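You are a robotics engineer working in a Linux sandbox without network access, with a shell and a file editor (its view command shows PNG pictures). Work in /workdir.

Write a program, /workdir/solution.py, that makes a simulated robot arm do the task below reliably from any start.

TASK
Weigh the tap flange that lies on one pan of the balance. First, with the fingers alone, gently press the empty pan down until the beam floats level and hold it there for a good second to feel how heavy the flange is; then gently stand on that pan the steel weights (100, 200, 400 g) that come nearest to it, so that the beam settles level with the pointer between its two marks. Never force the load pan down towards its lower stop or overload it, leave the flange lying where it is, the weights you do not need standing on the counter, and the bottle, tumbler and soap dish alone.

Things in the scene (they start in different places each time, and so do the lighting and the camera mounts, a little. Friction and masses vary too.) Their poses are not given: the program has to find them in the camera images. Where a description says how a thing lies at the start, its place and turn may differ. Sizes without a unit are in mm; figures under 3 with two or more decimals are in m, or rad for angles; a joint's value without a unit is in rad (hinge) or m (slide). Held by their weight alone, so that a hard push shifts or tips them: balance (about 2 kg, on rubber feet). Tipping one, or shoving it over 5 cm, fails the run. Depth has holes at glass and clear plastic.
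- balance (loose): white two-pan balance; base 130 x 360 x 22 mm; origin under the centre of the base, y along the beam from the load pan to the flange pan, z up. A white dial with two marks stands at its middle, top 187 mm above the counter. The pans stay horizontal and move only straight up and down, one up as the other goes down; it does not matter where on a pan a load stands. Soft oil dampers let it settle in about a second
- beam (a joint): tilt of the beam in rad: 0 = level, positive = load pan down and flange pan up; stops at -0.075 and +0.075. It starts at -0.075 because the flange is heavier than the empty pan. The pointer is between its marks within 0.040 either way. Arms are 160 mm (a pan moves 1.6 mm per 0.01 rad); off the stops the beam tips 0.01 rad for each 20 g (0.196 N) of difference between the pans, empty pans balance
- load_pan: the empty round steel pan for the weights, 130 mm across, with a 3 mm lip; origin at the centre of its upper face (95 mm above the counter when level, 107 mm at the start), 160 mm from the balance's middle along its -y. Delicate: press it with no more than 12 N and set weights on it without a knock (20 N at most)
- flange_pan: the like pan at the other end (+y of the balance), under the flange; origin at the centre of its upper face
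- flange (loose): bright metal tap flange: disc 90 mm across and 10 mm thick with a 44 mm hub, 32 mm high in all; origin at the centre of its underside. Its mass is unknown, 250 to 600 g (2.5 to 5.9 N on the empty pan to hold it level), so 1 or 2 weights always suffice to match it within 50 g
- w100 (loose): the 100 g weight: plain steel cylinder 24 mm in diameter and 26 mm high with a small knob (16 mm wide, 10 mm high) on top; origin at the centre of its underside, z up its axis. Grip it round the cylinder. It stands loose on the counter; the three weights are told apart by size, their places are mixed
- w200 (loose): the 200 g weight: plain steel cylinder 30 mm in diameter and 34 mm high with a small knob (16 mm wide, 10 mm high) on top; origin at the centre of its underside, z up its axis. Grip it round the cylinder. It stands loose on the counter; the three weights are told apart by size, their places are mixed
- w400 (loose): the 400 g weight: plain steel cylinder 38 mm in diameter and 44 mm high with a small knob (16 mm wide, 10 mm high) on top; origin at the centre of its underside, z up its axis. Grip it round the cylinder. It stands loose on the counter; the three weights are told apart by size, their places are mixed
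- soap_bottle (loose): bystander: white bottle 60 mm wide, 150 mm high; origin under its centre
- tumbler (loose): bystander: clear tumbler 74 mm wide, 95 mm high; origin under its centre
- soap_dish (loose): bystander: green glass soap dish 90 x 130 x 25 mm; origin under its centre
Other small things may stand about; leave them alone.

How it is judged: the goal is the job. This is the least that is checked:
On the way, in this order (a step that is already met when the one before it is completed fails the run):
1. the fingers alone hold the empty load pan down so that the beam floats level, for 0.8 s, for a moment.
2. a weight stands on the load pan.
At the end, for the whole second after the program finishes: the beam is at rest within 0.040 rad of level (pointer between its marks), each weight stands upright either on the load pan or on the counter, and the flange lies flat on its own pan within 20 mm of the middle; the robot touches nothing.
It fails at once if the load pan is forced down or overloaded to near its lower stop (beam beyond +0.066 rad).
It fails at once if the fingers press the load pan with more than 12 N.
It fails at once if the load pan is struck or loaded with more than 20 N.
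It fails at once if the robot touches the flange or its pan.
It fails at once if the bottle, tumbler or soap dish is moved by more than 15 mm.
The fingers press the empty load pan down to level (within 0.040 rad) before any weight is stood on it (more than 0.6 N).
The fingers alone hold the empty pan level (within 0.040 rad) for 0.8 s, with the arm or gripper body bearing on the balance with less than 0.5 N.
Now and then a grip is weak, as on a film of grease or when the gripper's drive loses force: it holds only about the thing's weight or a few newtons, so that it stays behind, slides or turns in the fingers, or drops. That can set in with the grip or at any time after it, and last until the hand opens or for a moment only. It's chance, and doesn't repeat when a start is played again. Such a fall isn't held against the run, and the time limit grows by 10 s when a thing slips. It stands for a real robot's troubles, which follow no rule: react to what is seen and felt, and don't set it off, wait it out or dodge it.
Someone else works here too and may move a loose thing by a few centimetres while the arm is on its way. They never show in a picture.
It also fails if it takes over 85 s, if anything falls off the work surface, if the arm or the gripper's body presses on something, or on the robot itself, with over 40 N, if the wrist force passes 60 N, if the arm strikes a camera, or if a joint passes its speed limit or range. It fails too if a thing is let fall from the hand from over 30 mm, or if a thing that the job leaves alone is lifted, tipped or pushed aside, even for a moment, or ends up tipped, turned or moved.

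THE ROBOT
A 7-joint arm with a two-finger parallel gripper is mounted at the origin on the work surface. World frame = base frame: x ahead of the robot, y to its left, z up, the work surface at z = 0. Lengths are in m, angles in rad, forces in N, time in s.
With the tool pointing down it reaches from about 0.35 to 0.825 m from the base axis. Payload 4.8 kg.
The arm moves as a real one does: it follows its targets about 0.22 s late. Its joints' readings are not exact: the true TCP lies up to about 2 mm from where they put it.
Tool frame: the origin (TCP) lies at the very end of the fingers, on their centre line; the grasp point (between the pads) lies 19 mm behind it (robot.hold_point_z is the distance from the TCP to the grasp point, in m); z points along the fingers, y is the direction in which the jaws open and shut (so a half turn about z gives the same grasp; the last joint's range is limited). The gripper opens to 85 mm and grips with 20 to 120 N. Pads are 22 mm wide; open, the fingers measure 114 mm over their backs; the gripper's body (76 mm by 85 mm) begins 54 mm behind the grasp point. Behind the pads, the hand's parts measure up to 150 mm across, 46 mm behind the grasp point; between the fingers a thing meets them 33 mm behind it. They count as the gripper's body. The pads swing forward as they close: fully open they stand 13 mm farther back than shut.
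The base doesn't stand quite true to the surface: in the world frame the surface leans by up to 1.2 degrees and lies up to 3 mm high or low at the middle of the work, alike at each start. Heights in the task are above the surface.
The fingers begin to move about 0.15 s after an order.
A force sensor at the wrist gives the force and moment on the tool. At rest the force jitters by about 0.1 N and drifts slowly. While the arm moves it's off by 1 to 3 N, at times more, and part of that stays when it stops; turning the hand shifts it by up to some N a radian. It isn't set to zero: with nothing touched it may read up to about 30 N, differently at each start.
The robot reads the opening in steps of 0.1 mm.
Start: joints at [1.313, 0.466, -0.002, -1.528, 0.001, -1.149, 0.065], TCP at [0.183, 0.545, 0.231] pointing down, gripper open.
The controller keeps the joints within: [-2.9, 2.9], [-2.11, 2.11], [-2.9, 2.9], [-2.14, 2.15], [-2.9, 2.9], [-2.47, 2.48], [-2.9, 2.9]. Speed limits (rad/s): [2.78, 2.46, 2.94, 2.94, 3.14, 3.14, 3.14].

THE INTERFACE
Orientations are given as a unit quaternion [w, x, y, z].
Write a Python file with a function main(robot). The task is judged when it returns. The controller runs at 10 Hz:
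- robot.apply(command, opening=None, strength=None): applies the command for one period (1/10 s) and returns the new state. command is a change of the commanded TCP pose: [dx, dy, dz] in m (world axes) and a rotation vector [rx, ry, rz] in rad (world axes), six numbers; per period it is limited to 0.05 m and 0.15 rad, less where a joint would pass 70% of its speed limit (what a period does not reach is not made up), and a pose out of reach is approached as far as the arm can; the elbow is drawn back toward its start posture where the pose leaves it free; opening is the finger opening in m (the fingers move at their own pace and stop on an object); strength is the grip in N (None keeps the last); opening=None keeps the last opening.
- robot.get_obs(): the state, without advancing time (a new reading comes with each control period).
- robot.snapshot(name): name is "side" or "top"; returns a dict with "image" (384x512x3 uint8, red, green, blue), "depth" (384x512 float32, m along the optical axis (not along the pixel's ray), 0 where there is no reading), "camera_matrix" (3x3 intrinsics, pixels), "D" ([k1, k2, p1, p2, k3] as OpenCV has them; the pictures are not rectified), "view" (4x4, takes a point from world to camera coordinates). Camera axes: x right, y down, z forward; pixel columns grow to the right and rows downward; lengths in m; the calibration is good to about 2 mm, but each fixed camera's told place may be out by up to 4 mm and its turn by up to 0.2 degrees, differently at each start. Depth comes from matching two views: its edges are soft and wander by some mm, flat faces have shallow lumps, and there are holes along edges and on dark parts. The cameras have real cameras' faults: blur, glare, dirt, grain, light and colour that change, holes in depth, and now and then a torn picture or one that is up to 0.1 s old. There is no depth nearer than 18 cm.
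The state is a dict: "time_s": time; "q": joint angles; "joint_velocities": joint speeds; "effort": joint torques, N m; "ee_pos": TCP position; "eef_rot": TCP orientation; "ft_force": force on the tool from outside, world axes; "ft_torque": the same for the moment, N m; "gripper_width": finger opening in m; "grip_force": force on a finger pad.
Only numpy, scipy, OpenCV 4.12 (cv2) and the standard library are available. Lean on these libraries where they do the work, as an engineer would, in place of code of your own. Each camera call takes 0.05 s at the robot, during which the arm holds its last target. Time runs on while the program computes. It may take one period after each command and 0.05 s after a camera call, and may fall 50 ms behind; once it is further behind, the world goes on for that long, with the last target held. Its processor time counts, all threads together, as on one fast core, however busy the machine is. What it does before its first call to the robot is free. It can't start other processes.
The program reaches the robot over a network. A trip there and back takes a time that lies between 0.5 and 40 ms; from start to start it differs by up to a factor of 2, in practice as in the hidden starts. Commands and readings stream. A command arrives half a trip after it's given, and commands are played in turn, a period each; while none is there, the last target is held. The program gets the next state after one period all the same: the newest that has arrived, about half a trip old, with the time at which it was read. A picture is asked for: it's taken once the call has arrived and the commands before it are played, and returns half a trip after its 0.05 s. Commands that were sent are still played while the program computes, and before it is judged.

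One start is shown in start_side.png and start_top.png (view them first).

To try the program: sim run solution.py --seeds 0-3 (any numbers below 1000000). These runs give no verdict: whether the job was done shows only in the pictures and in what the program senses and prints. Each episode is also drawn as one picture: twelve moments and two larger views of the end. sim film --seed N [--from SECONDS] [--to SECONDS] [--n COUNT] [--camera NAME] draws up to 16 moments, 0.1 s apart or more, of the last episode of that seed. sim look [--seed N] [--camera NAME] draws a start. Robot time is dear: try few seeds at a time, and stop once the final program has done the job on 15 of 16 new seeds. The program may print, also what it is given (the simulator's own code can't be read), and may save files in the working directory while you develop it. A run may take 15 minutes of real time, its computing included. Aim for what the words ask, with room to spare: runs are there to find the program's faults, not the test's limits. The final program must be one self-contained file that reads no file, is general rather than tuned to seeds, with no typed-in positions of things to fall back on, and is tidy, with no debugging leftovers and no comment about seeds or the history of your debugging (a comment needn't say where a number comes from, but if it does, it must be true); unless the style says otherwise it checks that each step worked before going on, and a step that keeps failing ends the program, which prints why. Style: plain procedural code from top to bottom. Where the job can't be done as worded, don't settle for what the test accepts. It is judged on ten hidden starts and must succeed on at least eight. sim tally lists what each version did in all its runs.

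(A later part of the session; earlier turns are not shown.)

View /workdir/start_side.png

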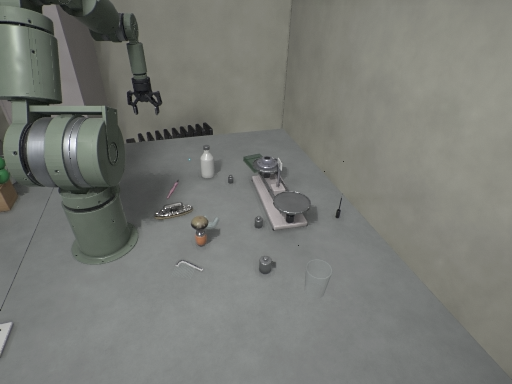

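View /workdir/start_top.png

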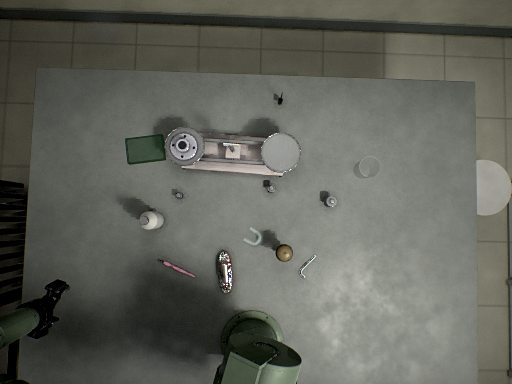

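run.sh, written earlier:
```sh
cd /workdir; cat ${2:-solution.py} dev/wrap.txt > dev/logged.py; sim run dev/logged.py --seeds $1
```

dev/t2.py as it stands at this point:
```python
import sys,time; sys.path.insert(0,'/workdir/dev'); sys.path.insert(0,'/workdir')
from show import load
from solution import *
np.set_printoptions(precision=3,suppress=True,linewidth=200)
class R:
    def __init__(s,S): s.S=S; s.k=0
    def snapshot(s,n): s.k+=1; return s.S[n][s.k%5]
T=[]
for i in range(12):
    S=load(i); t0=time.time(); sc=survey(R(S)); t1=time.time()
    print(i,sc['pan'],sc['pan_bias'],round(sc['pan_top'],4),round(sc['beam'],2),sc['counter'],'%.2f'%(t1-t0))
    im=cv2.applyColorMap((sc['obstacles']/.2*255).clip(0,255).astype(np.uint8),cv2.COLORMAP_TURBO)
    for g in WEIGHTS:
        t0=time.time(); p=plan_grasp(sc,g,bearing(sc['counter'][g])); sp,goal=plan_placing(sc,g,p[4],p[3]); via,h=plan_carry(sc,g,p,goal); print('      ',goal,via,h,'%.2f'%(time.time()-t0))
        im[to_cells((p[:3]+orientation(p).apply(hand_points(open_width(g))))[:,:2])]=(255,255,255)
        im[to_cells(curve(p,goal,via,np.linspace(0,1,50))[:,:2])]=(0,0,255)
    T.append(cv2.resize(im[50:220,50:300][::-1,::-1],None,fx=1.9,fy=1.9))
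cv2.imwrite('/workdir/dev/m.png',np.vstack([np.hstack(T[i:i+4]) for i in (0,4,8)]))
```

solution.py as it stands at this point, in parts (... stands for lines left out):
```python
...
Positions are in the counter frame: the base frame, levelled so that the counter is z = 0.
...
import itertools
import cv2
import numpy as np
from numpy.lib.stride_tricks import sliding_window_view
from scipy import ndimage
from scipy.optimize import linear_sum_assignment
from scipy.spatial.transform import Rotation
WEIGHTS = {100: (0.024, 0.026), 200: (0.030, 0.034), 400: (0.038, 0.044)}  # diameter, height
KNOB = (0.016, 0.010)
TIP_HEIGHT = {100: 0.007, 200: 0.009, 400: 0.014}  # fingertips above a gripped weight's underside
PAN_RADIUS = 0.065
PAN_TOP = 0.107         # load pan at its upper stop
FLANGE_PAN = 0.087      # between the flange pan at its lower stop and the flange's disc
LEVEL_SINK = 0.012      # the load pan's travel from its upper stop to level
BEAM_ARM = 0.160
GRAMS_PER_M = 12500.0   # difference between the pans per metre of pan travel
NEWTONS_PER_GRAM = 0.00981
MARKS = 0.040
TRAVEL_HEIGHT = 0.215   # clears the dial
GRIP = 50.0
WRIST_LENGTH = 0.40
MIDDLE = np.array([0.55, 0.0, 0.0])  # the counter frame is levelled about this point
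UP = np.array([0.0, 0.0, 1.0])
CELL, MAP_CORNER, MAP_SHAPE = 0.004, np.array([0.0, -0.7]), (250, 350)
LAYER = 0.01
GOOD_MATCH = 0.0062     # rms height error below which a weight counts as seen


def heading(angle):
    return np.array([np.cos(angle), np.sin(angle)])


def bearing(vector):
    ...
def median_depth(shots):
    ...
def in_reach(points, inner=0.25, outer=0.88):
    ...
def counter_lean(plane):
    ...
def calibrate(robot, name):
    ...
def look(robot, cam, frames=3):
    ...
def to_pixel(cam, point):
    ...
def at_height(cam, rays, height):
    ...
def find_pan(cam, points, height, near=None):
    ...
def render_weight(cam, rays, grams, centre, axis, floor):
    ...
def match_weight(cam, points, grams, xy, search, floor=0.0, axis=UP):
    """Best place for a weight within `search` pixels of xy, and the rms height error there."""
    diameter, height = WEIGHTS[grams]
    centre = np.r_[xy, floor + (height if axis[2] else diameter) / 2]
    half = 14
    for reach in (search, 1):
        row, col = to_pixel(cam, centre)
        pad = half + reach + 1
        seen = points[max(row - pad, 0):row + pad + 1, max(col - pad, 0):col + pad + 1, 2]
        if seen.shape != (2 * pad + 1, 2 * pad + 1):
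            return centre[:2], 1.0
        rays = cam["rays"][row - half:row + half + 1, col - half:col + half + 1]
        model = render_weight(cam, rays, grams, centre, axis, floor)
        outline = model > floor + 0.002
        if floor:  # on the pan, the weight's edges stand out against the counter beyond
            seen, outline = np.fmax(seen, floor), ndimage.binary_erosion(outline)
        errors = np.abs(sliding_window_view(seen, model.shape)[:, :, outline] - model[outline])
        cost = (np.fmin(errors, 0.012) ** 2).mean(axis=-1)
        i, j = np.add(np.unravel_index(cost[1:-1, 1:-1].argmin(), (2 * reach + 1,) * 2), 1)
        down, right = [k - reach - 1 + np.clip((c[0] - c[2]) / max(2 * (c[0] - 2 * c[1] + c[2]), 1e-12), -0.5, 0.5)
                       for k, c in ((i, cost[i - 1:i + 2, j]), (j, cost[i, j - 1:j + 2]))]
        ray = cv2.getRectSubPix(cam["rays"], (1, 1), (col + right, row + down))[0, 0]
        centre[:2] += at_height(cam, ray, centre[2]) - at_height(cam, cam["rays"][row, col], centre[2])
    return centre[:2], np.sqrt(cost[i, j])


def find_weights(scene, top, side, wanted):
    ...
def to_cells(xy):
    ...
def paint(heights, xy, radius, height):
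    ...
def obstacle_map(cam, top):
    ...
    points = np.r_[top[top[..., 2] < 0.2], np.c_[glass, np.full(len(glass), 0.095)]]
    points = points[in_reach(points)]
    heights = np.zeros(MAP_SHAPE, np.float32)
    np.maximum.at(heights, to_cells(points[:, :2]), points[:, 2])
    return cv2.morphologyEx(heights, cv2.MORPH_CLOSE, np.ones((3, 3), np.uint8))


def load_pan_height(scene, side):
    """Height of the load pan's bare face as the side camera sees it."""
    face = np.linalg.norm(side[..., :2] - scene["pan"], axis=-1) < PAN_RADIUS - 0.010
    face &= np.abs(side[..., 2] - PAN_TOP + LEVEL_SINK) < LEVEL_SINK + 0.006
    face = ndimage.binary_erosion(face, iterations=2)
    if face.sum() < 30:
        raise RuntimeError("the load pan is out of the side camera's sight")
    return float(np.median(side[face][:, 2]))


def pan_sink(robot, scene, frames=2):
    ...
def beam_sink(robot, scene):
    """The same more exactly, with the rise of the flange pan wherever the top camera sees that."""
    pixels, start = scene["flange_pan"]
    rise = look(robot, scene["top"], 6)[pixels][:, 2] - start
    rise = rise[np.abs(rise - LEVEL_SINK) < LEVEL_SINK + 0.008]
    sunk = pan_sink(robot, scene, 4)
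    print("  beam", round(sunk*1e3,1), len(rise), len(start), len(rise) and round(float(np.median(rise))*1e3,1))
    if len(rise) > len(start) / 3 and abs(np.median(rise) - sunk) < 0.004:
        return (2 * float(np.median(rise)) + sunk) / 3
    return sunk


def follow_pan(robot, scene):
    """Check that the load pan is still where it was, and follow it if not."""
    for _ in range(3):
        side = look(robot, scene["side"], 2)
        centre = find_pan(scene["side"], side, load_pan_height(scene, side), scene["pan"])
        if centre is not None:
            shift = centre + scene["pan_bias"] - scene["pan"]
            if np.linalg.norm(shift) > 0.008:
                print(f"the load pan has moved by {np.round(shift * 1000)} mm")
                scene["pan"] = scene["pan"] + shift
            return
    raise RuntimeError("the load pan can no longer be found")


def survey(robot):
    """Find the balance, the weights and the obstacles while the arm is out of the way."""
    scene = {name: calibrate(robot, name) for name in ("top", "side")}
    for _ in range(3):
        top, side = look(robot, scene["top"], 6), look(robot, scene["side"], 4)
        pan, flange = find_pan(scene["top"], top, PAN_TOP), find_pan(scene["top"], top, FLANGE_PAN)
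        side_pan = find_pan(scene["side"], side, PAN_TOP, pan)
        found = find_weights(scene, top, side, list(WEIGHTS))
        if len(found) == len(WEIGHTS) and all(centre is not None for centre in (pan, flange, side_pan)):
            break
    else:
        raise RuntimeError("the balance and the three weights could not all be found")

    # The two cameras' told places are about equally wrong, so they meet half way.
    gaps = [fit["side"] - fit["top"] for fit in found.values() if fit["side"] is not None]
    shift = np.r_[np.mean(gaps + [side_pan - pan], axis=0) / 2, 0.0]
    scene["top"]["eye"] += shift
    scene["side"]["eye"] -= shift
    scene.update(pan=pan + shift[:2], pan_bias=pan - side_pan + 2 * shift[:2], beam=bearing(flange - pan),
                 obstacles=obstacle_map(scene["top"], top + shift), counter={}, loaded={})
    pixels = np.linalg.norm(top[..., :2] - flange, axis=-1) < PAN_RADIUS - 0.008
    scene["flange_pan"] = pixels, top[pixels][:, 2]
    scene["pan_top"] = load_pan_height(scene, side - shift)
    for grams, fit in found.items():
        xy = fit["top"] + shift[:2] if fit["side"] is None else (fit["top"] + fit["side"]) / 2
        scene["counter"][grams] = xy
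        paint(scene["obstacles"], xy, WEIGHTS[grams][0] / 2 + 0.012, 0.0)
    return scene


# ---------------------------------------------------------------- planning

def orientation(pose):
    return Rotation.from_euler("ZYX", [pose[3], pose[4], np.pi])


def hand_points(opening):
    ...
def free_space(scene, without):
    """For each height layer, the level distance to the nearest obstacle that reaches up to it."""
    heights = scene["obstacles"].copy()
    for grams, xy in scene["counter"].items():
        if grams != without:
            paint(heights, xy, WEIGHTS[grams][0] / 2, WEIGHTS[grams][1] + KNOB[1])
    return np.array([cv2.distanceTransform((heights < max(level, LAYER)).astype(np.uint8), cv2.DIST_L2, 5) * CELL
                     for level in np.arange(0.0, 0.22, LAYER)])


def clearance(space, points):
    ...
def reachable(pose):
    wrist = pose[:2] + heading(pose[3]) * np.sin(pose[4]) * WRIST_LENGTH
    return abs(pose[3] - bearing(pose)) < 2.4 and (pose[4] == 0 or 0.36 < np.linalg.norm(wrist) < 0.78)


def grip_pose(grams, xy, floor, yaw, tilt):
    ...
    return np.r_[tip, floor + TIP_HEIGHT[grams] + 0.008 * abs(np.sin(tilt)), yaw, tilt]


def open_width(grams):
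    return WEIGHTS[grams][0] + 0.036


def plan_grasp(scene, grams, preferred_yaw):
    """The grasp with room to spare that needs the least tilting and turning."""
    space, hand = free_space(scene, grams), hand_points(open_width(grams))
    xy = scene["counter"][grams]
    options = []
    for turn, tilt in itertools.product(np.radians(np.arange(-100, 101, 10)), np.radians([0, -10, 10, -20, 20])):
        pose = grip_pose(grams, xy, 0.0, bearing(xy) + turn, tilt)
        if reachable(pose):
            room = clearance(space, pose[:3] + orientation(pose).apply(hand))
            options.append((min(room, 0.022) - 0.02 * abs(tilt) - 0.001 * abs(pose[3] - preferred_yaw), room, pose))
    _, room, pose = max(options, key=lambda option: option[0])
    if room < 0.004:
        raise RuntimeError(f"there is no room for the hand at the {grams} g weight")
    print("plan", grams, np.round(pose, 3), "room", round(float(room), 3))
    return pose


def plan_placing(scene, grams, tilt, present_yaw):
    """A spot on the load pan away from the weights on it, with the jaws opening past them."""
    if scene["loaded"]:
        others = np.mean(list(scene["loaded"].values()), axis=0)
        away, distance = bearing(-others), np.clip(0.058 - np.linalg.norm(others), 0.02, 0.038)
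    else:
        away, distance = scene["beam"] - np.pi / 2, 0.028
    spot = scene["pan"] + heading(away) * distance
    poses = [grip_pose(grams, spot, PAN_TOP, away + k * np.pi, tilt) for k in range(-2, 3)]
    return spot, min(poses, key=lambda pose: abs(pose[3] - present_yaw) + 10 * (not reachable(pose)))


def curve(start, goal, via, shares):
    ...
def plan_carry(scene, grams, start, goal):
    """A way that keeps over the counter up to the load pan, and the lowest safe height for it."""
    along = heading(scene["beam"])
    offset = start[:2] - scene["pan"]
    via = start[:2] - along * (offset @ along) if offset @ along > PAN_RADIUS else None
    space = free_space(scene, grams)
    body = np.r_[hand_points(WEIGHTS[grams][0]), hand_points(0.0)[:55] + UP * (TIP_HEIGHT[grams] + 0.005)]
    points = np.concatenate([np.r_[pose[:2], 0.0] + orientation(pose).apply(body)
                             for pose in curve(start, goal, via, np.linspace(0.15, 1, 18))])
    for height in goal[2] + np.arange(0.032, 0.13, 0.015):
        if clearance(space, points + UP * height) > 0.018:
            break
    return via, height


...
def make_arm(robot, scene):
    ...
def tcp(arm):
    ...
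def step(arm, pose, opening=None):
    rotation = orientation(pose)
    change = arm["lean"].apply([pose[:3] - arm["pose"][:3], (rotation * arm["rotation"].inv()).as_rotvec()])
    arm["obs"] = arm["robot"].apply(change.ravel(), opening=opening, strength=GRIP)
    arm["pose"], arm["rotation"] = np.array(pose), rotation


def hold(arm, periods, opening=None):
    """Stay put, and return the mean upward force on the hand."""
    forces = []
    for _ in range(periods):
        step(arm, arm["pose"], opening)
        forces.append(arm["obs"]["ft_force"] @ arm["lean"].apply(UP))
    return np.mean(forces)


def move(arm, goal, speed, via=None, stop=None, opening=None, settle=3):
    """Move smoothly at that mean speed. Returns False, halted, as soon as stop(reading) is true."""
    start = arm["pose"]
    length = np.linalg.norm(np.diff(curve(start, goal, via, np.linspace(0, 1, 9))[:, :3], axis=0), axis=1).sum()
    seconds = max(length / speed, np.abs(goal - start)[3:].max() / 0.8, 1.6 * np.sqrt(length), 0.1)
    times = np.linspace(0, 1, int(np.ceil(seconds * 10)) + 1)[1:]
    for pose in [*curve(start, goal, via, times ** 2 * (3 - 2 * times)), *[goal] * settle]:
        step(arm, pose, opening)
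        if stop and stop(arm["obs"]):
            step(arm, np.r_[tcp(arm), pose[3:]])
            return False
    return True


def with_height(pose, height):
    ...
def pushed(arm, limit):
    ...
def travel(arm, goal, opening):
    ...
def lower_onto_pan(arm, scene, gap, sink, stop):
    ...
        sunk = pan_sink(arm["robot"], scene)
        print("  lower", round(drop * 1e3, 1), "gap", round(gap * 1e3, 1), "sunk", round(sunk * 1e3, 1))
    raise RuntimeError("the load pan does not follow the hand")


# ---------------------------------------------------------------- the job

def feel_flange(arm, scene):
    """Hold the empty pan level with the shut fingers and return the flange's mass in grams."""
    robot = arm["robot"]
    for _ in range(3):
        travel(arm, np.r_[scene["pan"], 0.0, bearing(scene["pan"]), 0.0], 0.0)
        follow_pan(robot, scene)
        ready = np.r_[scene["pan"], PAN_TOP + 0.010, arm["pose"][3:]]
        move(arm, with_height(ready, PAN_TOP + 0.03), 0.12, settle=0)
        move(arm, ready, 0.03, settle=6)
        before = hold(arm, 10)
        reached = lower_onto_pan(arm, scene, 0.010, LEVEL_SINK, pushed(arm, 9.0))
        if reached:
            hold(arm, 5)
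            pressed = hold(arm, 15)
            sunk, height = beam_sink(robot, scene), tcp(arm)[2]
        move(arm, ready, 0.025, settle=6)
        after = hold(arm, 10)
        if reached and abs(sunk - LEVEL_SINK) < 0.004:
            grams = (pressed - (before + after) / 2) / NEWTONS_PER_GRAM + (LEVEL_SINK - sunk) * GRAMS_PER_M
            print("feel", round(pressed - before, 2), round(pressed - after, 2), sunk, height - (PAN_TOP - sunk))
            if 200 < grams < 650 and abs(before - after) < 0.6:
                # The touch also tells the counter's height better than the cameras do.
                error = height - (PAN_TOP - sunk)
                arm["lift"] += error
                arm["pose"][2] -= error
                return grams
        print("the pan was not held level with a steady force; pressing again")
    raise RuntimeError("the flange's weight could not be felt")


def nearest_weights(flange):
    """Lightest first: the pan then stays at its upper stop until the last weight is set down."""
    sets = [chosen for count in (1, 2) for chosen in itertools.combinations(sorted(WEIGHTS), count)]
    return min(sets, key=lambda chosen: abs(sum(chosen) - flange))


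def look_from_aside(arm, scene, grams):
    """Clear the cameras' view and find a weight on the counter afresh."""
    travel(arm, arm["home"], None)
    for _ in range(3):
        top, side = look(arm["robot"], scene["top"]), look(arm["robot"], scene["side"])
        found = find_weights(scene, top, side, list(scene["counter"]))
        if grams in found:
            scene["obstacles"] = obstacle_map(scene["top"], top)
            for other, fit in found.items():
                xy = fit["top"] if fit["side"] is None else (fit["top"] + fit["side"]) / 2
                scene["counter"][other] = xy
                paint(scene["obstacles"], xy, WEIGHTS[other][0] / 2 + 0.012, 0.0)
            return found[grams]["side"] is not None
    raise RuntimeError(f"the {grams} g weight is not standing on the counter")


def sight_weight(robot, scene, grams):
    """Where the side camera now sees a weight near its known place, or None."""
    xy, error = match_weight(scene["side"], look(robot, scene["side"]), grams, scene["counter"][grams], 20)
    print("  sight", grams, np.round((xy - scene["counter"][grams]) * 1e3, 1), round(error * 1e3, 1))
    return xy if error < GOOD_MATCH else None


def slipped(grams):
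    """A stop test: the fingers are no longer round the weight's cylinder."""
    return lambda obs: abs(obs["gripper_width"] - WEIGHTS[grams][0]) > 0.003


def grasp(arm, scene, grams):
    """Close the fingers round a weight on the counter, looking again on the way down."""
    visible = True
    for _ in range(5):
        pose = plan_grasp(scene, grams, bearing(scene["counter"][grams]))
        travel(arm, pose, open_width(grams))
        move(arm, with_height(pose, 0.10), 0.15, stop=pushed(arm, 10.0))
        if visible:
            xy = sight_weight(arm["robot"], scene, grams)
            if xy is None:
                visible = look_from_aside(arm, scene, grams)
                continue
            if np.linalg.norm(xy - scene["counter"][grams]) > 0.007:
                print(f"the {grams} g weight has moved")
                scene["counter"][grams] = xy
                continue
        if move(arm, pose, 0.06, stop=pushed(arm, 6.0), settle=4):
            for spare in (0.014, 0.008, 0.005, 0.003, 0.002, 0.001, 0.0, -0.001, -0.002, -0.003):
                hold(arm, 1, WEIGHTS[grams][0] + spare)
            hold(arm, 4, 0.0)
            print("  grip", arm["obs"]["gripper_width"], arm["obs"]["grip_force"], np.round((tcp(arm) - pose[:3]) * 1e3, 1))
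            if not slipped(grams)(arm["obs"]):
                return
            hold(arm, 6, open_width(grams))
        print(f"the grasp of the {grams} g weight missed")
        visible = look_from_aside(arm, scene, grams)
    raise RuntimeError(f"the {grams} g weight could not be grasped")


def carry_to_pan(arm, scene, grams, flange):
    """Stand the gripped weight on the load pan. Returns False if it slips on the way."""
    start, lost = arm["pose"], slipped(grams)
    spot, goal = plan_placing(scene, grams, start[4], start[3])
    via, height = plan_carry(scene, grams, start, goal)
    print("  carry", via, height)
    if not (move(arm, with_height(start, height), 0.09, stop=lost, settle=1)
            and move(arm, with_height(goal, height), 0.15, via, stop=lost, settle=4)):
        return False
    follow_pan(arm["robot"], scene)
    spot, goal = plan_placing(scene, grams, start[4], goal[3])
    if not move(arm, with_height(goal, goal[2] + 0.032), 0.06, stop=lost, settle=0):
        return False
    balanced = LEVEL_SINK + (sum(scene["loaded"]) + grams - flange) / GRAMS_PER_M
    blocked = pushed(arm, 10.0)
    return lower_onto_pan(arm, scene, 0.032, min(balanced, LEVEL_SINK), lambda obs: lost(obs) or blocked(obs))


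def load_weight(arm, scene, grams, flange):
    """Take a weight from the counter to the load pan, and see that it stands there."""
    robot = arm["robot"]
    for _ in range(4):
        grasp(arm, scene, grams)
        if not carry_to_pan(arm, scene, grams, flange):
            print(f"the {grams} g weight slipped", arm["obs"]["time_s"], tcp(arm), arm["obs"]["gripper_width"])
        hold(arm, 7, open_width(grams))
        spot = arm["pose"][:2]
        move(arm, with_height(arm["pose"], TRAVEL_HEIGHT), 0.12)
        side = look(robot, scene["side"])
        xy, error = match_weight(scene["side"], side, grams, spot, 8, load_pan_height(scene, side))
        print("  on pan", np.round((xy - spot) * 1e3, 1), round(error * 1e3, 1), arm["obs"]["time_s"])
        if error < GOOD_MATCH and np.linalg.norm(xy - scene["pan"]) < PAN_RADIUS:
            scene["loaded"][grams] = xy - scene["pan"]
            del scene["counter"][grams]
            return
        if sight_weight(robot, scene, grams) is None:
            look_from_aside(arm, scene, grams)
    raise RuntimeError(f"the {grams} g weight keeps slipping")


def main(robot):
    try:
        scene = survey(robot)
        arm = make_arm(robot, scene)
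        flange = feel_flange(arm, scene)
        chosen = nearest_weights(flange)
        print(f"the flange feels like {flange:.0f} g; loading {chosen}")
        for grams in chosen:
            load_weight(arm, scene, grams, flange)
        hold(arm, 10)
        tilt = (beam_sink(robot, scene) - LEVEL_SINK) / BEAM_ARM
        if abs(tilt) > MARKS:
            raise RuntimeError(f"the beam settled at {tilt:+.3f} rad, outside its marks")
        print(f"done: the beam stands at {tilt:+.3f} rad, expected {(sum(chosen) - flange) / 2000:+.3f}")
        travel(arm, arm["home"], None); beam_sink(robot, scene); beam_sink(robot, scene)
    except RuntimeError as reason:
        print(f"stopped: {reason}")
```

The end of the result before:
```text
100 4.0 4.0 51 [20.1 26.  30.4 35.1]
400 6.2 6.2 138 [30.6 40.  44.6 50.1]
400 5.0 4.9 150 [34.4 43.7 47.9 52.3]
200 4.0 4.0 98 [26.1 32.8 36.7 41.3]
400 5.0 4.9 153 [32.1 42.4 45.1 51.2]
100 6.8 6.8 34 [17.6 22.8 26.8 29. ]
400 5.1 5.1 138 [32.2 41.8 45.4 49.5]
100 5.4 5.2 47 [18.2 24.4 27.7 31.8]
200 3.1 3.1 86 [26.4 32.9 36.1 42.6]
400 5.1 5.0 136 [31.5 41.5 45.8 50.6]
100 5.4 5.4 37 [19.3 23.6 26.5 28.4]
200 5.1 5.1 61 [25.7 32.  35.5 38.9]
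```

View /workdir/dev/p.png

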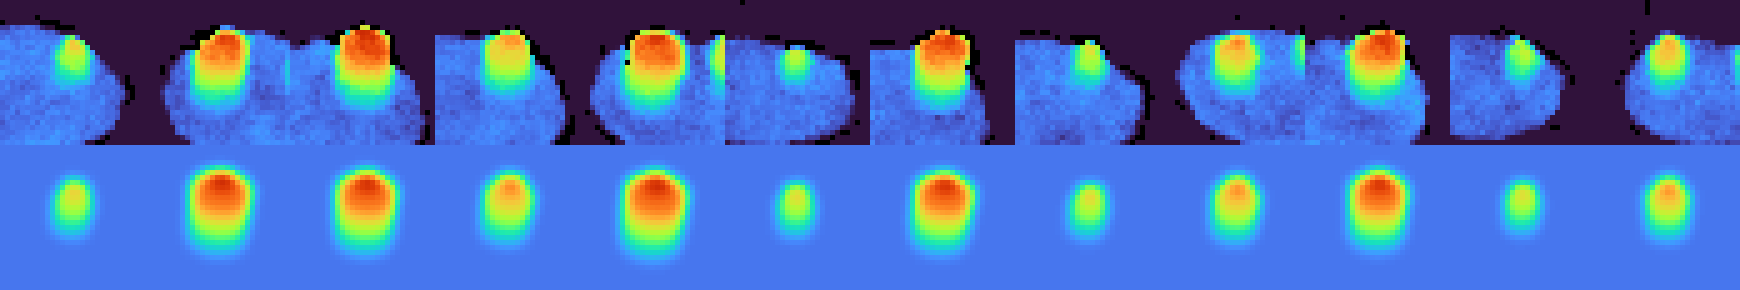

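```bash
cd /workdir; python3 - <<'E'
s=open('solution.py').read()
def rep(a,b):
    global s
    assert s.count(a)==1,(a,s.count(a)); s=s.replace(a,b)
def between(a,b,new):
    global s
    i=s.index(a); j=s.index(b,i) if b else len(s); s=s[:i]+new+s[j:]
rep('GRIP = 50.0','GRIP = 25.0')
rep('''WRIST_LENGTH''' + ''' = 0.40''','''CARRY_GAP = 0.032       # a carried weight's underside above the load pan
WRIST_LENGTH = 0.40''')
rep('''        if floor:  # on the pan, the weight's edges stand out against the counter beyond
            seen, outline = np.fmax(seen, floor), ndimage.binary_erosion(outline)
''','')
rep('''    print("  beam", round(sunk*1e3,1), len(rise), len(start), len(rise) and round(float(np.median(rise))*1e3,1))
''','')
rep('look(robot, scene["top"], 6)[pixels]','look(robot, scene["top"], 5)[pixels]')
rep('pan_sink(robot, scene, 4)','pan_sink(robot, scene, 3)')
rep('''    if len(rise) > len(start) / 3 and abs''','''    if not scene["shifted"] and len(rise) > len(start) / 3 and abs''')
rep('''                scene["pan"] = scene["pan"] + shift
''','''                scene.update(pan=scene["pan"] + shift, shifted=True)
''')
rep('counter={}, loaded={})','counter={}, loaded={}, shifted=False)')
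between('    for grams, fit in found.items():\n        xy = fit["top"] + shift','# ---------------------------------------------------------------- planning','''    note_weights(scene, found, shift[:2])
    return scene


def sight_weights(robot, scene):
    """Follow the counter's weights with the side camera. Returns how far each one seen has moved."""
    side = look(robot, scene["side"])
    moves = {}
    for grams, known in scene["counter"].items():
        xy, error = match_weight(scene["side"], side, grams, known, 20)
        rival = min(match_weight(scene["side"], side, other, xy, 2)[1] for other in WEIGHTS if other != grams)
        print("  sight", grams, np.round((xy - known) * 1e3, 1), round(error * 1e3, 1), round(rival * 1e3, 1))
        if error < min(GOOD_MATCH, rival) and in_reach(xy, 0.33, 0.82):
            moves[grams] = np.linalg.norm(xy - known)
            scene["counter"][grams] = xy if moves[grams] > MOVED else (xy + known) / 2
    return moves


def find_on_pan(robot, scene, grams):
    """Where a newly come weight stands on the load pan, from the pan's centre; None if none has come."""
    side = look(robot, scene["side"], 4)
    offsets, heights = side[..., :2] - scene["pan"], side[..., 2] - load_pan_height(scene, side)
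    bump = (np.linalg.norm(offsets, axis=-1) < PAN_RADIUS) & (heights > 0.012) & (heights < 0.07)
    for other, offset in scene["loaded"].items():
        bump &= np.linalg.norm(offsets - offset, axis=-1) > WEIGHTS[other][0] / 2 + 0.012
    if bump.sum() < 12:
        return None
    top = np.sort(heights[bump])[-2]
    print("  on pan", bump.sum(), round(float(top) * 1e3, 1), np.round(np.median(offsets[bump], axis=0) * 1e3))
    if top < WEIGHTS[grams][0] + 0.001:
        raise RuntimeError(f"the {grams} g weight has fallen over on the load pan")
    return np.median(offsets[bump], axis=0)


''')
rep('''def load_pan_height(''','''def note_weights(scene, found, top_shift=0.0):
    """Record where the weights stand, and take them off the map of fixed obstacles."""
    for grams, fit in found.items():
        xy = fit["top"] + top_shift if fit["side"] is None else (fit["top"] + fit["side"]) / 2
        scene["counter"][grams] = xy
        paint(scene["obstacles"], xy, WEIGHTS[grams][0] / 2 + 0.012, 0.0)


def load_pan_height(''')
rep('''GOOD_MATCH =''','''MOVED = 0.007           # a thing seen further than this from its known place has been moved
GOOD_MATCH =''')
rep('''KNOB[1])
    return np.array([cv2.distanceTransform''','''KNOB[1])
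    for grams, offset in scene["loaded"].items():
        paint(heights, scene["pan"] + offset, WEIGHTS[grams][0] / 2, PAN_TOP + WEIGHTS[grams][1] + KNOB[1])
    return np.array([cv2.distanceTransform''')
rep('def plan_grasp(scene, grams, preferred_yaw):','def plan_grasp(scene, grams):')
rep('np.radians([0, -10, 10, -20, 20])','np.radians(np.arange(-30, 31, 10))')
rep('0.001 * abs(pose[3] - preferred_yaw)','0.001 * abs(turn)')
between('def plan_placing','def curve','''def plan_placing(scene, grams, present):
    """The pose that stands a weight on the load pan, beside any other and with the jaws opening past it."""
    middle = -0.010 * heading(scene["beam"])  # a little away from the dial
    away, distance = scene["beam"] - np.pi / 2, 0.028
    for offset in scene["loaded"].values():
        away, distance = bearing(middle - offset), max(0.056 - np.linalg.norm(middle - offset), 0.02)
    spot = middle + heading(away) * distance
    spot *= min(1.0, 0.038 / np.linalg.norm(spot))
    poses = [grip_pose(grams, scene["pan"] + spot, PAN_TOP, away + k * np.pi, present[4]) for k in range(-2, 3)]
    return min(poses, key=lambda pose: abs(pose[3] - present[3]) + 10 * (not reachable(pose)))


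''')
between('    body = np.r_[hand_points','        if clearance(space, points + UP','''    underside = [np.r_[heading(angle) * WEIGHTS[grams][0] / 2, TIP_HEIGHT[grams] + 0.005] for angle in range(7)]
    body = np.r_[hand_points(WEIGHTS[grams][0]), underside]
    points = np.concatenate([np.r_[pose[:2], 0.0] + orientation(pose).apply(body)
                             for pose in curve(start, goal, via, np.linspace(0.15, 1, 25))])
    for height in goal[2] + np.arange(CARRY_GAP, 0.13, 0.015):
''')
rep('points + UP * height) > 0.018','points + UP * height) > 0.015')
between('def hold(','def move(','''def hold(arm, periods, opening=None):
    """Stay put. Returns the mean upward force on the hand and the mean height of the fingertips."""
    readings = []
    for _ in range(periods):
        step(arm, arm["pose"], opening)
        readings.append((arm["obs"]["ft_force"] @ arm["lean"].apply(UP), tcp(arm)[2]))
    return np.mean(readings, axis=0)


''')
rep('''            step(arm, np.r_[tcp(arm), pose[3:]])
''','''            step(arm, with_height(pose, max(pose[2], tcp(arm)[2])))  # take back any descent still to come
''')
between('def feel_flange','def nearest_weights','''def feel_flange(arm, scene):
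    """Hold the empty pan level with the shut fingers and return the flange's mass in grams.

    The force reading depends a little on the way the arm last moved, so both the free and the
    pressed force are read once after a move down and once after a move up.
    """
    robot = arm["robot"]
    for _ in range(3):
        travel(arm, np.r_[scene["pan"], 0.0, bearing(scene["pan"]), 0.0], 0.0)
        follow_pan(robot, scene)
        ready = np.r_[scene["pan"], PAN_TOP + 0.010, arm["pose"][3:]]
        move(arm, with_height(ready, PAN_TOP + 0.03), 0.12, settle=0)
        move(arm, ready, 0.025, settle=6)
        before = hold(arm, 10)[0]
        if lower_onto_pan(arm, scene, 0.010, LEVEL_SINK + 0.001, pushed(arm, 9.0)):
            pressed = [hold(arm, 15)]
            move(arm, with_height(arm["pose"], arm["pose"][2] - 0.0 + 0.003), 0.006, settle=3)
            pressed.append(hold(arm, 15))
            sunk = beam_sink(robot, scene)
            level = hold(arm, 1)[1] + sunk - LEVEL_SINK
            move(arm, ready, 0.02, settle=6)
            after = hold(arm, 10)[0]
            forces, above_level = (np.array(pressed) - [(before + after) / 2, level]).T
            masses = forces / NEWTONS_PER_GRAM + above_level * GRAMS_PER_M
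            print("feel", np.round(masses), np.round(above_level * 1e3, 1), round(before - after, 2), round(level * 1e3, 1))
            steady = np.ptp(masses) < 90 and abs(before - after) < 0.7
            if steady and np.abs(above_level).min() < 0.004 and 200 < masses.mean() < 650:
                error = level - (PAN_TOP - LEVEL_SINK)  # the touch tells heights better than the cameras do
                arm["lift"] += error
                arm["pose"][2] -= error
                return masses.mean()
        print("the pan was not held level with a steady force; pressing again")
    raise RuntimeError("the flange's weight could not be felt")


'''.replace(' - 0.0 + ',' + '))
between('def look_from_aside',None,'''def look_from_aside(arm, scene, grams):
    """Clear the cameras' view and map the counter afresh. Returns whether the side camera sees that weight."""
    travel(arm, arm["home"], None)
    for _ in range(3):
        top, side = look(arm["robot"], scene["top"], 4), look(arm["robot"], scene["side"])
        found = find_weights(scene, top, side, list(scene["counter"]))
        if grams in found:
            scene["obstacles"] = obstacle_map(scene["top"], top)
            note_weights(scene, found)
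            return found[grams]["side"] is not None
    raise RuntimeError(f"the {grams} g weight is no longer standing on the counter")


def off_cylinder(obs, grams):
    return abs(obs["gripper_width"] - WEIGHTS[grams][0]) > 0.004


def weak(obs):
    return obs["grip_force"] < GRIP / 2


def empty(obs):
    return obs["gripper_width"] < KNOB[0] / 2


def close_on(arm, grams):
    """Shut the fingers softly on a weight, anew if the grip is weak. Returns whether they hold it firmly."""
    for _ in range(4):
        for spare in (0.014, 0.008, 0.005, 0.003, 0.0015, 0.0, -0.001, -0.002):
            hold(arm, 1, WEIGHTS[grams][0] + spare)
        hold(arm, 6, 0.0)
        obs = arm["obs"]
        print("  grip", obs["gripper_width"], round(obs["grip_force"], 1), np.round((tcp(arm) - arm["pose"][:3]) * 1e3, 1))
        if not (off_cylinder(obs, grams) or weak(obs)):
            return True
        hold(arm, 5, open_width(grams))
        if off_cylinder(obs, grams):
            break
        print(f"the grip on the {grams} g weight is weak; gripping again")
    return False


def grasp(arm, scene, grams):
    """Grip a weight on the counter, looking again on the way down."""
    visible = True
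    if scene["shifted"] or grams not in sight_weights(arm["robot"], scene):
        visible = look_from_aside(arm, scene, grams)
    for _ in range(5):
        pose = plan_grasp(scene, grams)
        travel(arm, pose, open_width(grams))
        if move(arm, with_height(pose, 0.10), 0.15, stop=pushed(arm, 10.0)):
            moves = sight_weights(arm["robot"], scene)
            if max(moves.values(), default=0.0) > MOVED:
                print("a weight has moved; planning the grasp again")
                continue
            pose = grip_pose(grams, scene["counter"][grams], 0.0, *pose[3:])
            if grams in moves or not visible:
                if move(arm, pose, 0.06, stop=pushed(arm, 6.0), settle=4) and close_on(arm, grams):
                    return
        print(f"the {grams} g weight is not where it was expected")
        visible = look_from_aside(arm, scene, grams)
    raise RuntimeError(f"the {grams} g weight could not be grasped")


def carry_to_pan(arm, scene, grams, flange):
    """Bring the gripped weight to rest on the load pan. Returns False if it is no longer held aloft."""
    start = arm["pose"]
    goal = plan_placing(scene, grams, start)
    via, height = plan_carry(scene, grams, start, goal)
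    print("  carry", via, height)
    hang = WEIGHTS[grams][1] + KNOB[1] - TIP_HEIGHT[grams]  # the most it can slide and still be held
    if not move(arm, with_height(start, height), 0.09, settle=1,
                stop=lambda obs: off_cylinder(obs, grams) or weak(obs)):
        hold(arm, 3)
        if not empty(arm["obs"]):  # badly held: stand it back where it was
            touched = pushed(arm, 6.0)
            for level, speed in ((min(start[2] + hang, arm["pose"][2]), 0.09), (start[2], 0.015)):
                if not move(arm, with_height(start, level), speed, stop=lambda obs: empty(obs) or touched(obs)):
                    break
        return False
    if not move(arm, with_height(goal, height), 0.15, via, stop=lambda obs: off_cylinder(obs, grams), settle=4):
        hold(arm, 3)
        if empty(arm["obs"]):
            return False
    gap = CARRY_GAP
    if off_cylinder(arm["obs"], grams):  # caught by its knob: it hangs lower
        gap += hang
        for pose in (arm["pose"], goal):
            if not move(arm, with_height(pose, height + hang), 0.1, stop=empty):
                return False
    follow_pan(arm["robot"], scene)
    goal = plan_placing(scene, grams, goal)
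    if np.linalg.norm(goal[:2] - arm["pose"][:2]) > 0.001:
        move(arm, with_height(goal, arm["pose"][2]), 0.06)
    move(arm, with_height(goal, goal[2] + gap), 0.06, settle=0)
    balanced = LEVEL_SINK + (sum(scene["loaded"]) + grams - flange) / GRAMS_PER_M
    blocked = pushed(arm, 10.0)
    return lower_onto_pan(arm, scene, CARRY_GAP, min(balanced, LEVEL_SINK), lambda obs: empty(obs) or blocked(obs))


def load_weight(arm, scene, grams, flange):
    """Take a weight from the counter to the load pan, and see that it stands there."""
    for _ in range(4):
        grasp(arm, scene, grams)
        if not carry_to_pan(arm, scene, grams, flange):
            print(f"the {grams} g weight slipped", arm["obs"]["time_s"], tcp(arm), arm["obs"]["gripper_width"])
        scene["counter"][grams] = tcp(arm)[:2]
        hold(arm, 7, open_width(grams))
        move(arm, with_height(arm["pose"], TRAVEL_HEIGHT), 0.12)
        offset = find_on_pan(arm["robot"], scene, grams)
        if offset is not None:
            scene["loaded"][grams] = offset
            del scene["counter"][grams]
            return
    raise RuntimeError(f"the {grams} g weight keeps slipping")


def main(robot):
    try:
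        scene = survey(robot)
        arm = make_arm(robot, scene)
        flange = feel_flange(arm, scene)
        chosen = nearest_weights(flange)
        print(f"the flange feels like {flange:.0f} g; loading {chosen}")
        for grams in chosen:
            load_weight(arm, scene, grams, flange)
        hold(arm, 5)
        tilt = (beam_sink(robot, scene) - LEVEL_SINK) / BEAM_ARM
        if abs(tilt) > MARKS:
            raise RuntimeError(f"the beam settled at {tilt:+.3f} rad, outside its marks")
        print(f"done: the beam stands at {tilt:+.3f} rad, so the flange weighs "
              f"{sum(chosen) - tilt * BEAM_ARM * GRAMS_PER_M:.0f} g")
    except RuntimeError as reason:
        print(f"stopped: {reason}")
''')
open('solution.py','w').write(s)
E
sed -i "s/plan_grasp(sc,g,bearing(sc\['counter'\]\[g\]))/plan_grasp(sc,g)/; s/sp,goal=plan_placing(sc,g,p\[4\],p\[3\])/goal=plan_placing(sc,g,p)/" dev/t2.py; python3 dev/t2.py | tail -8; bash dev/run.sh 7,12-16 | tee dev/out.txt
```

```text
       [ 0.587 -0.089  0.121 -0.145  0.   ] [ 0.403 -0.052] 0.153 0.04
11 [ 0.598 -0.039] [-0.002  0.001] 0.1083 1.38 {100: array([0.429, 0.261], dtype=float32), 200: array([ 0.405, -0.149], dtype=float32), 400: array([ 0.556, -0.221], dtype=float32)} 0.18
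plan 100 [ 0.432  0.265  0.01   0.896 -0.349] room 0.022
       [ 0.629 -0.055  0.117 -0.194 -0.349] [0.381 0.004] 0.14873616114660537 0.04
plan 200 [ 0.405 -0.149  0.009 -0.353  0.   ] room 0.097
       [ 0.624 -0.054  0.116 -0.194  0.   ] None 0.148 0.04
plan 400 [ 0.556 -0.221  0.014 -0.378  0.   ] room 0.049
       [ 0.624 -0.054  0.121 -0.194  0.   ] None 0.153 0.04
seed 7: ran (56.38 s, 0.13 s of it while the program computed)
  peaks (forces smoothed over 0.04 s; joint_speed as a share of its limit): {'wrist_N': 13.55, 'joint_speed': 0.26}
  printed:
      lower 16.6 gap -6.6 sunk 6.4
      lower 6.6 gap -13.2 sunk 12.4
    feel [539. 545.] [-1.  -2.2] 0.35 94.7
    the flange feels like 542 g; loading (100, 400)
      sight 100 [0.5 1.1] 2.3 7.3
      sight 200 [0.1 1.3] 3.2 6.7
      sight 400 [ 0.4 -0.6] 4.0 7.1
    plan 100 [ 0.463 -0.177  0.007 -0.365  0.   ] room 0.055
      sight 100 [ 0.3 -0.3] 2.9 7.8
      sight 200 [ 58.1 -53.9] 7.8 6.7
      sight 400 [-1.7 -1.6] 7.5 7.2
      grip 0.023005 24.5 [-0.   0.9  0.3]
      carry None 0.14600000000000002
      lower 17.0 gap 15.0 sunk -0.2
      lower 17.0 gap -2.0 sunk 2.3
      lower 2.0 gap -4.0 sunk 5.0
      on pan 40 33.1 [ 24. -16.]
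      sight 200 [-0.2  1.3] 2.6 6.9
      sight 400 [-1.2  0.5] 3.9 7.1
    plan 400 [0.469 0.143 0.014 0.297 0.   ] room 0.076
      sight 200 [-0.3  1.2] 2.8 6.8
      sight 400 [ 0.4 -0.5] 4.1 7.2
      grip 0.037236 25.6 [1.1 0.5 0.7]
      carry [ 0.44711577 -0.07344918] 0.153
      lower 17.0 gap 15.0 sunk 0.0
      lower 17.0 gap -2.0 sunk 2.5
      lower 6.1 gap -8.1 sunk 8.5
      on pan 138 63.4 [-32. -14.]
    done: the beam stands at -0.022 rad, so the flange weighs 544 g
    /workdir/data/r_1799215552235_1046
seed 12: ran (56.65 s, 0.14 s of it while the program computed)
  peaks (forces smoothed over 0.04 s; joint_speed as a share of its limit): {'wrist_N': 12.03, 'joint_speed': 0.25}
  printed:
      lower 16.5 gap -6.5 sunk 8.5
      lower 4.5 gap -10.9 sunk 12.9
    feel [263. 259.] [-1.4  2.4] 0.34 97.3
    the flange feels like 261 g; loading (100, 200)
      sight 100 [ 0.3 -0. ] 2.3 7.2
      sight 200 [ 0.9 -2.7] 3.1 6.9
      sight 400 [-0.8  0.2] 3.6 7.1
    plan 100 [ 0.492 -0.217  0.007 -0.415  0.   ] room 0.042
      sight 100 [0.3 0.3] 2.1 7.4
      sight 200 [ 0.5 -1.3] 2.6 6.5
      sight 400 [-0.5 -0.8] 3.3 7.3
      grip 0.022897999999999998 24.4 [0.  0.5 0.4]
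      carry None 0.14600000000000002
      lower 16.8 gap 15.2 sunk 0.1
      lower 16.8 gap -1.7 sunk 2.5
      lower 2.0 gap -3.7 sunk 5.4
      on pan 54 33.7 [ 25. -13.]
      sight 200 [-1. -0.] 2.9 6.5
      sight 400 [-0.5  0.6] 3.9 7.0
    plan 200 [0.495 0.174 0.009 0.339 0.   ] room 0.074
      sight 200 [0.8 0.3] 3.1 6.6
      sight 400 [-0.6  0.1] 3.6 7.2
      grip 0.029103999999999998 25.0 [0.9 0.7 0.7]
      carry [ 0.45942101 -0.10554268] 0.148
      lower 16.2 gap 15.8 sunk 0.7
      lower 16.2 gap -0.5 sunk 3.0
      lower 9.0 gap -9.5 sunk 12.2
      on pan 88 42.7 [-33.  -6.]
    done: the beam stands at +0.024 rad, so the flange weighs 252 g
    /workdir/data/r_1799215558438_1047
seed 13: ran (54.61 s, 0.11 s of it while the program computed)
  peaks (forces smoothed over 0.04 s; joint_speed as a share of its limit): {'wrist_N': 13.96, 'joint_speed': 0.29}; upsets: ['w100 was moved 32 mm at 3.3 s']
  printed:
      lower 17.0 gap -7.0 sunk 6.4
      lower 6.6 gap -13.6 sunk 12.2
    feel [503. 503.] [-1.8 -2.1] 0.02 95.0
    the flange feels like 503 g; loading (100, 400)
      sight 100 [-19.6 -26.4] 2.6 7.3
      sight 200 [0.4 1. ] 2.3 6.7
      sight 400 [ 0.8 -0.8] 2.9 7.1
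    plan 100 [ 0.405 -0.012  0.007 -0.03   0.   ] room 0.024
      sight 100 [0.3 1. ] 2.3 7.1
      sight 200 [ 0.8 -0.1] 2.6 6.8
      sight 400 [ 59.2 -78.2] 9.6 8.1
      grip 0.022897999999999998 24.3 [0.1 0.4 0.6]
      carry None 0.14600000000000002
      lower 17.0 gap 15.0 sunk -1.0
      lower 17.0 gap -2.0 sunk 2.8
      on pan 43 30.6 [ 28. -17.]
      sight 200 [ 0.1 -0.4] 3.0 6.7
      sight 400 [-0.3 -1.4] 2.6 7.1
    plan 400 [0.44  0.222 0.014 0.119 0.   ] room 0.024
      sight 200 [0.2 0.2] 3.1 6.8
      sight 400 [ 1.4 -0.3] 3.0 7.3
      grip 0.037236 25.6 [0.9 0.8 0.7]
      carry [ 0.41286194 -0.05947799] 0.153
      lower 17.0 gap 15.0 sunk 0.4
      lower 16.6 gap -1.6 sunk 2.3
      lower 9.4 gap -11.0 sunk 12.1
      on pan 142 49.7 [-30. -12.]
    done: the beam stands at -0.003 rad, so the flange weighs 506 g
    /workdir/data/r_1799215553162_1049
seed 14: ran (57.46 s, 0.08 s of it while the program computed)
  peaks (forces smoothed over 0.04 s; joint_speed as a share of its limit): {'wrist_N': 15.98, 'joint_speed': 0.29}
  printed:
      lower 16.5 gap -6.5 sunk 8.5
      lower 4.5 gap -11.0 sunk 13.0
    feel [522. 531.] [-1.4 -2.6] -0.27 97.2
    the flange feels like 526 g; loading (100, 400)
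      sight 100 [ 0.3 -1.3] 2.6 7.8
      sight 200 [ 0.8 -0.6] 3.5 6.5
      sight 400 [-1.   0.2] 4.6 6.7
    plan 100 [0.482 0.12  0.007 0.243 0.   ] room 0.038
      sight 100 [-0.7 -2.4] 3.0 7.9
      sight 200 [ 0.3 -0.1] 3.3 6.4
      sight 400 [-1.4 -0.7] 3.8 6.8
      grip 0.022897999999999998 24.5 [0.9 0.6 0.7]
      carry [ 0.50976336 -0.07015108] 0.14600000000000002
      lower 17.0 gap 15.0 sunk 0.3
      lower 16.7 gap -1.7 sunk 1.3
      lower 2.7 gap -4.4 sunk 0.4
      lower 3.6 gap -8.1 sunk 1.2
      lower 2.8 gap -10.9 sunk 3.9
      on pan 40 32.0 [28. -6.]
      sight 200 [-0.3 -0.9] 3.2 6.2
      sight 400 [-0.1  2.1] 3.7 6.4
    plan 400 [ 0.528 -0.128  0.014 -0.238  0.   ] room 0.029
      sight 200 [0.5 1. ] 2.7 6.6
      sight 400 [ 0. -0.] 3.7 7.0
      grip 0.037343 24.0 [0.1 0.5 0.5]
      carry None 0.153
      lower 15.7 gap 16.3 sunk -0.9
      lower 15.7 gap 0.5 sunk -0.6
      lower 11.0 gap -10.5 sunk 10.3
      on pan 130 49.8 [-31. -19.]
    done: the beam stands at -0.007 rad, so the flange weighs 514 g
    /workdir/data/r_1799215567342_1048
seed 15: ran (54.29 s, 0.07 s of it while the program computed)
  peaks (forces smoothed over 0.04 s; joint_speed as a share of its limit): {'wrist_N': 5.19, 'joint_speed': 0.41}
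  printed:
      lower 17.0 gap -7.0 sunk 8.8
      lower 4.2 gap -11.2 sunk 12.8
    feel [349. 339.] [-1.4  2.3] 0.12 97.2
    the flange feels like 344 g; loading (100, 200)
      sight 100 [-0.1  0.3] 1.7 7.3
      sight 200 [-0.5 -0. ] 2.1 7.1
      sight 400 [0.1 0.5] 3.1 7.3
    plan 100 [ 0.424 -0.116  0.007  0.43   0.   ] room 0.025
      sight 100 [ 0.9 -0.8] 2.1 7.3
      sight 200 [-64.2 -92. ] 9.9 9.2
      sight 400 [-0.1 -0.2] 4.7 7.5
      grip 0.023112 17.9 [0.4 0.3 0.4]
      carry None 0.14600000000000002
      lower 17.0 gap 15.0 sunk -0.6
      lower 17.0 gap -2.0 sunk 2.6
      on pan 48 35.0 [ 23. -14.]
      sight 200 [ 0.7 -0.3] 2.6 6.7
      sight 400 [-0.3 -0.4] 2.9 7.2
    plan 200 [0.436 0.062 0.009 0.141 0.   ] room 0.026
      sight 200 [ 0.6 -0.3] 3.3 7.0
      sight 400 [ 0.9 -0.2] 4.0 7.5
      grip 0.029103999999999998 26.0 [0.9 0.5 0.7]
      carry None 0.148
      lower 17.0 gap 15.0 sunk -0.1
      lower 17.0 gap -2.0 sunk 2.2
      lower 6.3 gap -8.3 sunk 8.5
      on pan 80 36.9 [-30.  -5.]
    done: the beam stands at -0.023 rad, so the flange weighs 346 g
    /workdir/data/r_1799215637311_15774
seed 16: ran (59.17 s, 0.07 s of it while the program computed)
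  peaks (forces smoothed over 0.04 s; joint_speed as a share of its limit): {'wrist_N': 28.93, 'joint_speed': 0.31}; upsets: ['w100 was moved 20 mm at 37.2 s']
  printed:
      lower 17.0 gap -7.0 sunk 7.5
      lower 5.5 gap -12.5 sunk 12.5
    feel [553. 556.] [-1.9 -3.1] -0.18 96.5
    the flange feels like 555 g; loading (200, 400)
      sight 100 [-0.1  0.5] 3.4 7.7
      sight 200 [ 0.9 -0.6] 3.4 6.6
      sight 400 [-1.  1.] 4.4 7.1
    plan 200 [ 0.414 -0.348  0.009 -0.699  0.   ] room 0.155
      sight 100 [-78.2   6.7] 9.6 9.9
      sight 200 [ 0.8 -0.2] 3.7 6.7
      sight 400 [111.6 114.7] 9.9 8.1
      grip 0.029211 25.0 [0.3 0.3 0.7]
      carry None 0.148
      lower 17.0 gap 15.0 sunk -0.2
      lower 17.0 gap -2.0 sunk 2.7
      on pan 92 41.2 [ 20. -19.]
      sight 100 [-0.1 -3.2] 4.0 8.4
      sight 400 [0.3 0. ] 4.8 6.6
    plan 400 [ 0.505 -0.029  0.014 -0.231  0.   ] room 0.032
      sight 100 [19.1 -4.4] 3.1 8.1
      sight 400 [-0.   0.4] 3.8 6.7
    a weight has moved; planning the grasp again
    plan 400 [ 0.505 -0.028  0.014 -0.58   0.   ] room 0.026
      sight 100 [-0.3  2.8] 5.5 8.0
      sight 400 [-0.2 -1. ] 4.4 6.8
      grip 0.037343 23.7 [0.2 0.6 0.5]
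      carry [ 0.4976499  -0.13923468] 0.153
      lower 16.2 gap 15.8 sunk 0.1
      lower 16.2 gap -0.3 sunk 1.1
      lower 10.9 gap -11.2 sunk 11.1
      on pan 153 48.7 [-35.  -8.]
    done: the beam stands at +0.024 rad, so the flange weighs 552 g
    /workdir/data/r_1799215643503_15936
seed 7 drawn, picture: /workdir/pics/film_33_7.png
seed 12 drawn, picture: /workdir/pics/film_33_12.png
seed 13 drawn, picture: /workdir/pics/film_33_13.png
seed 14 drawn, picture: /workdir/pics/film_33_14.png
seed 15 drawn, picture: /workdir/pics/film_33_15.png
seed 16 drawn, picture: /workdir/pics/film_33_16.png
6 run
```

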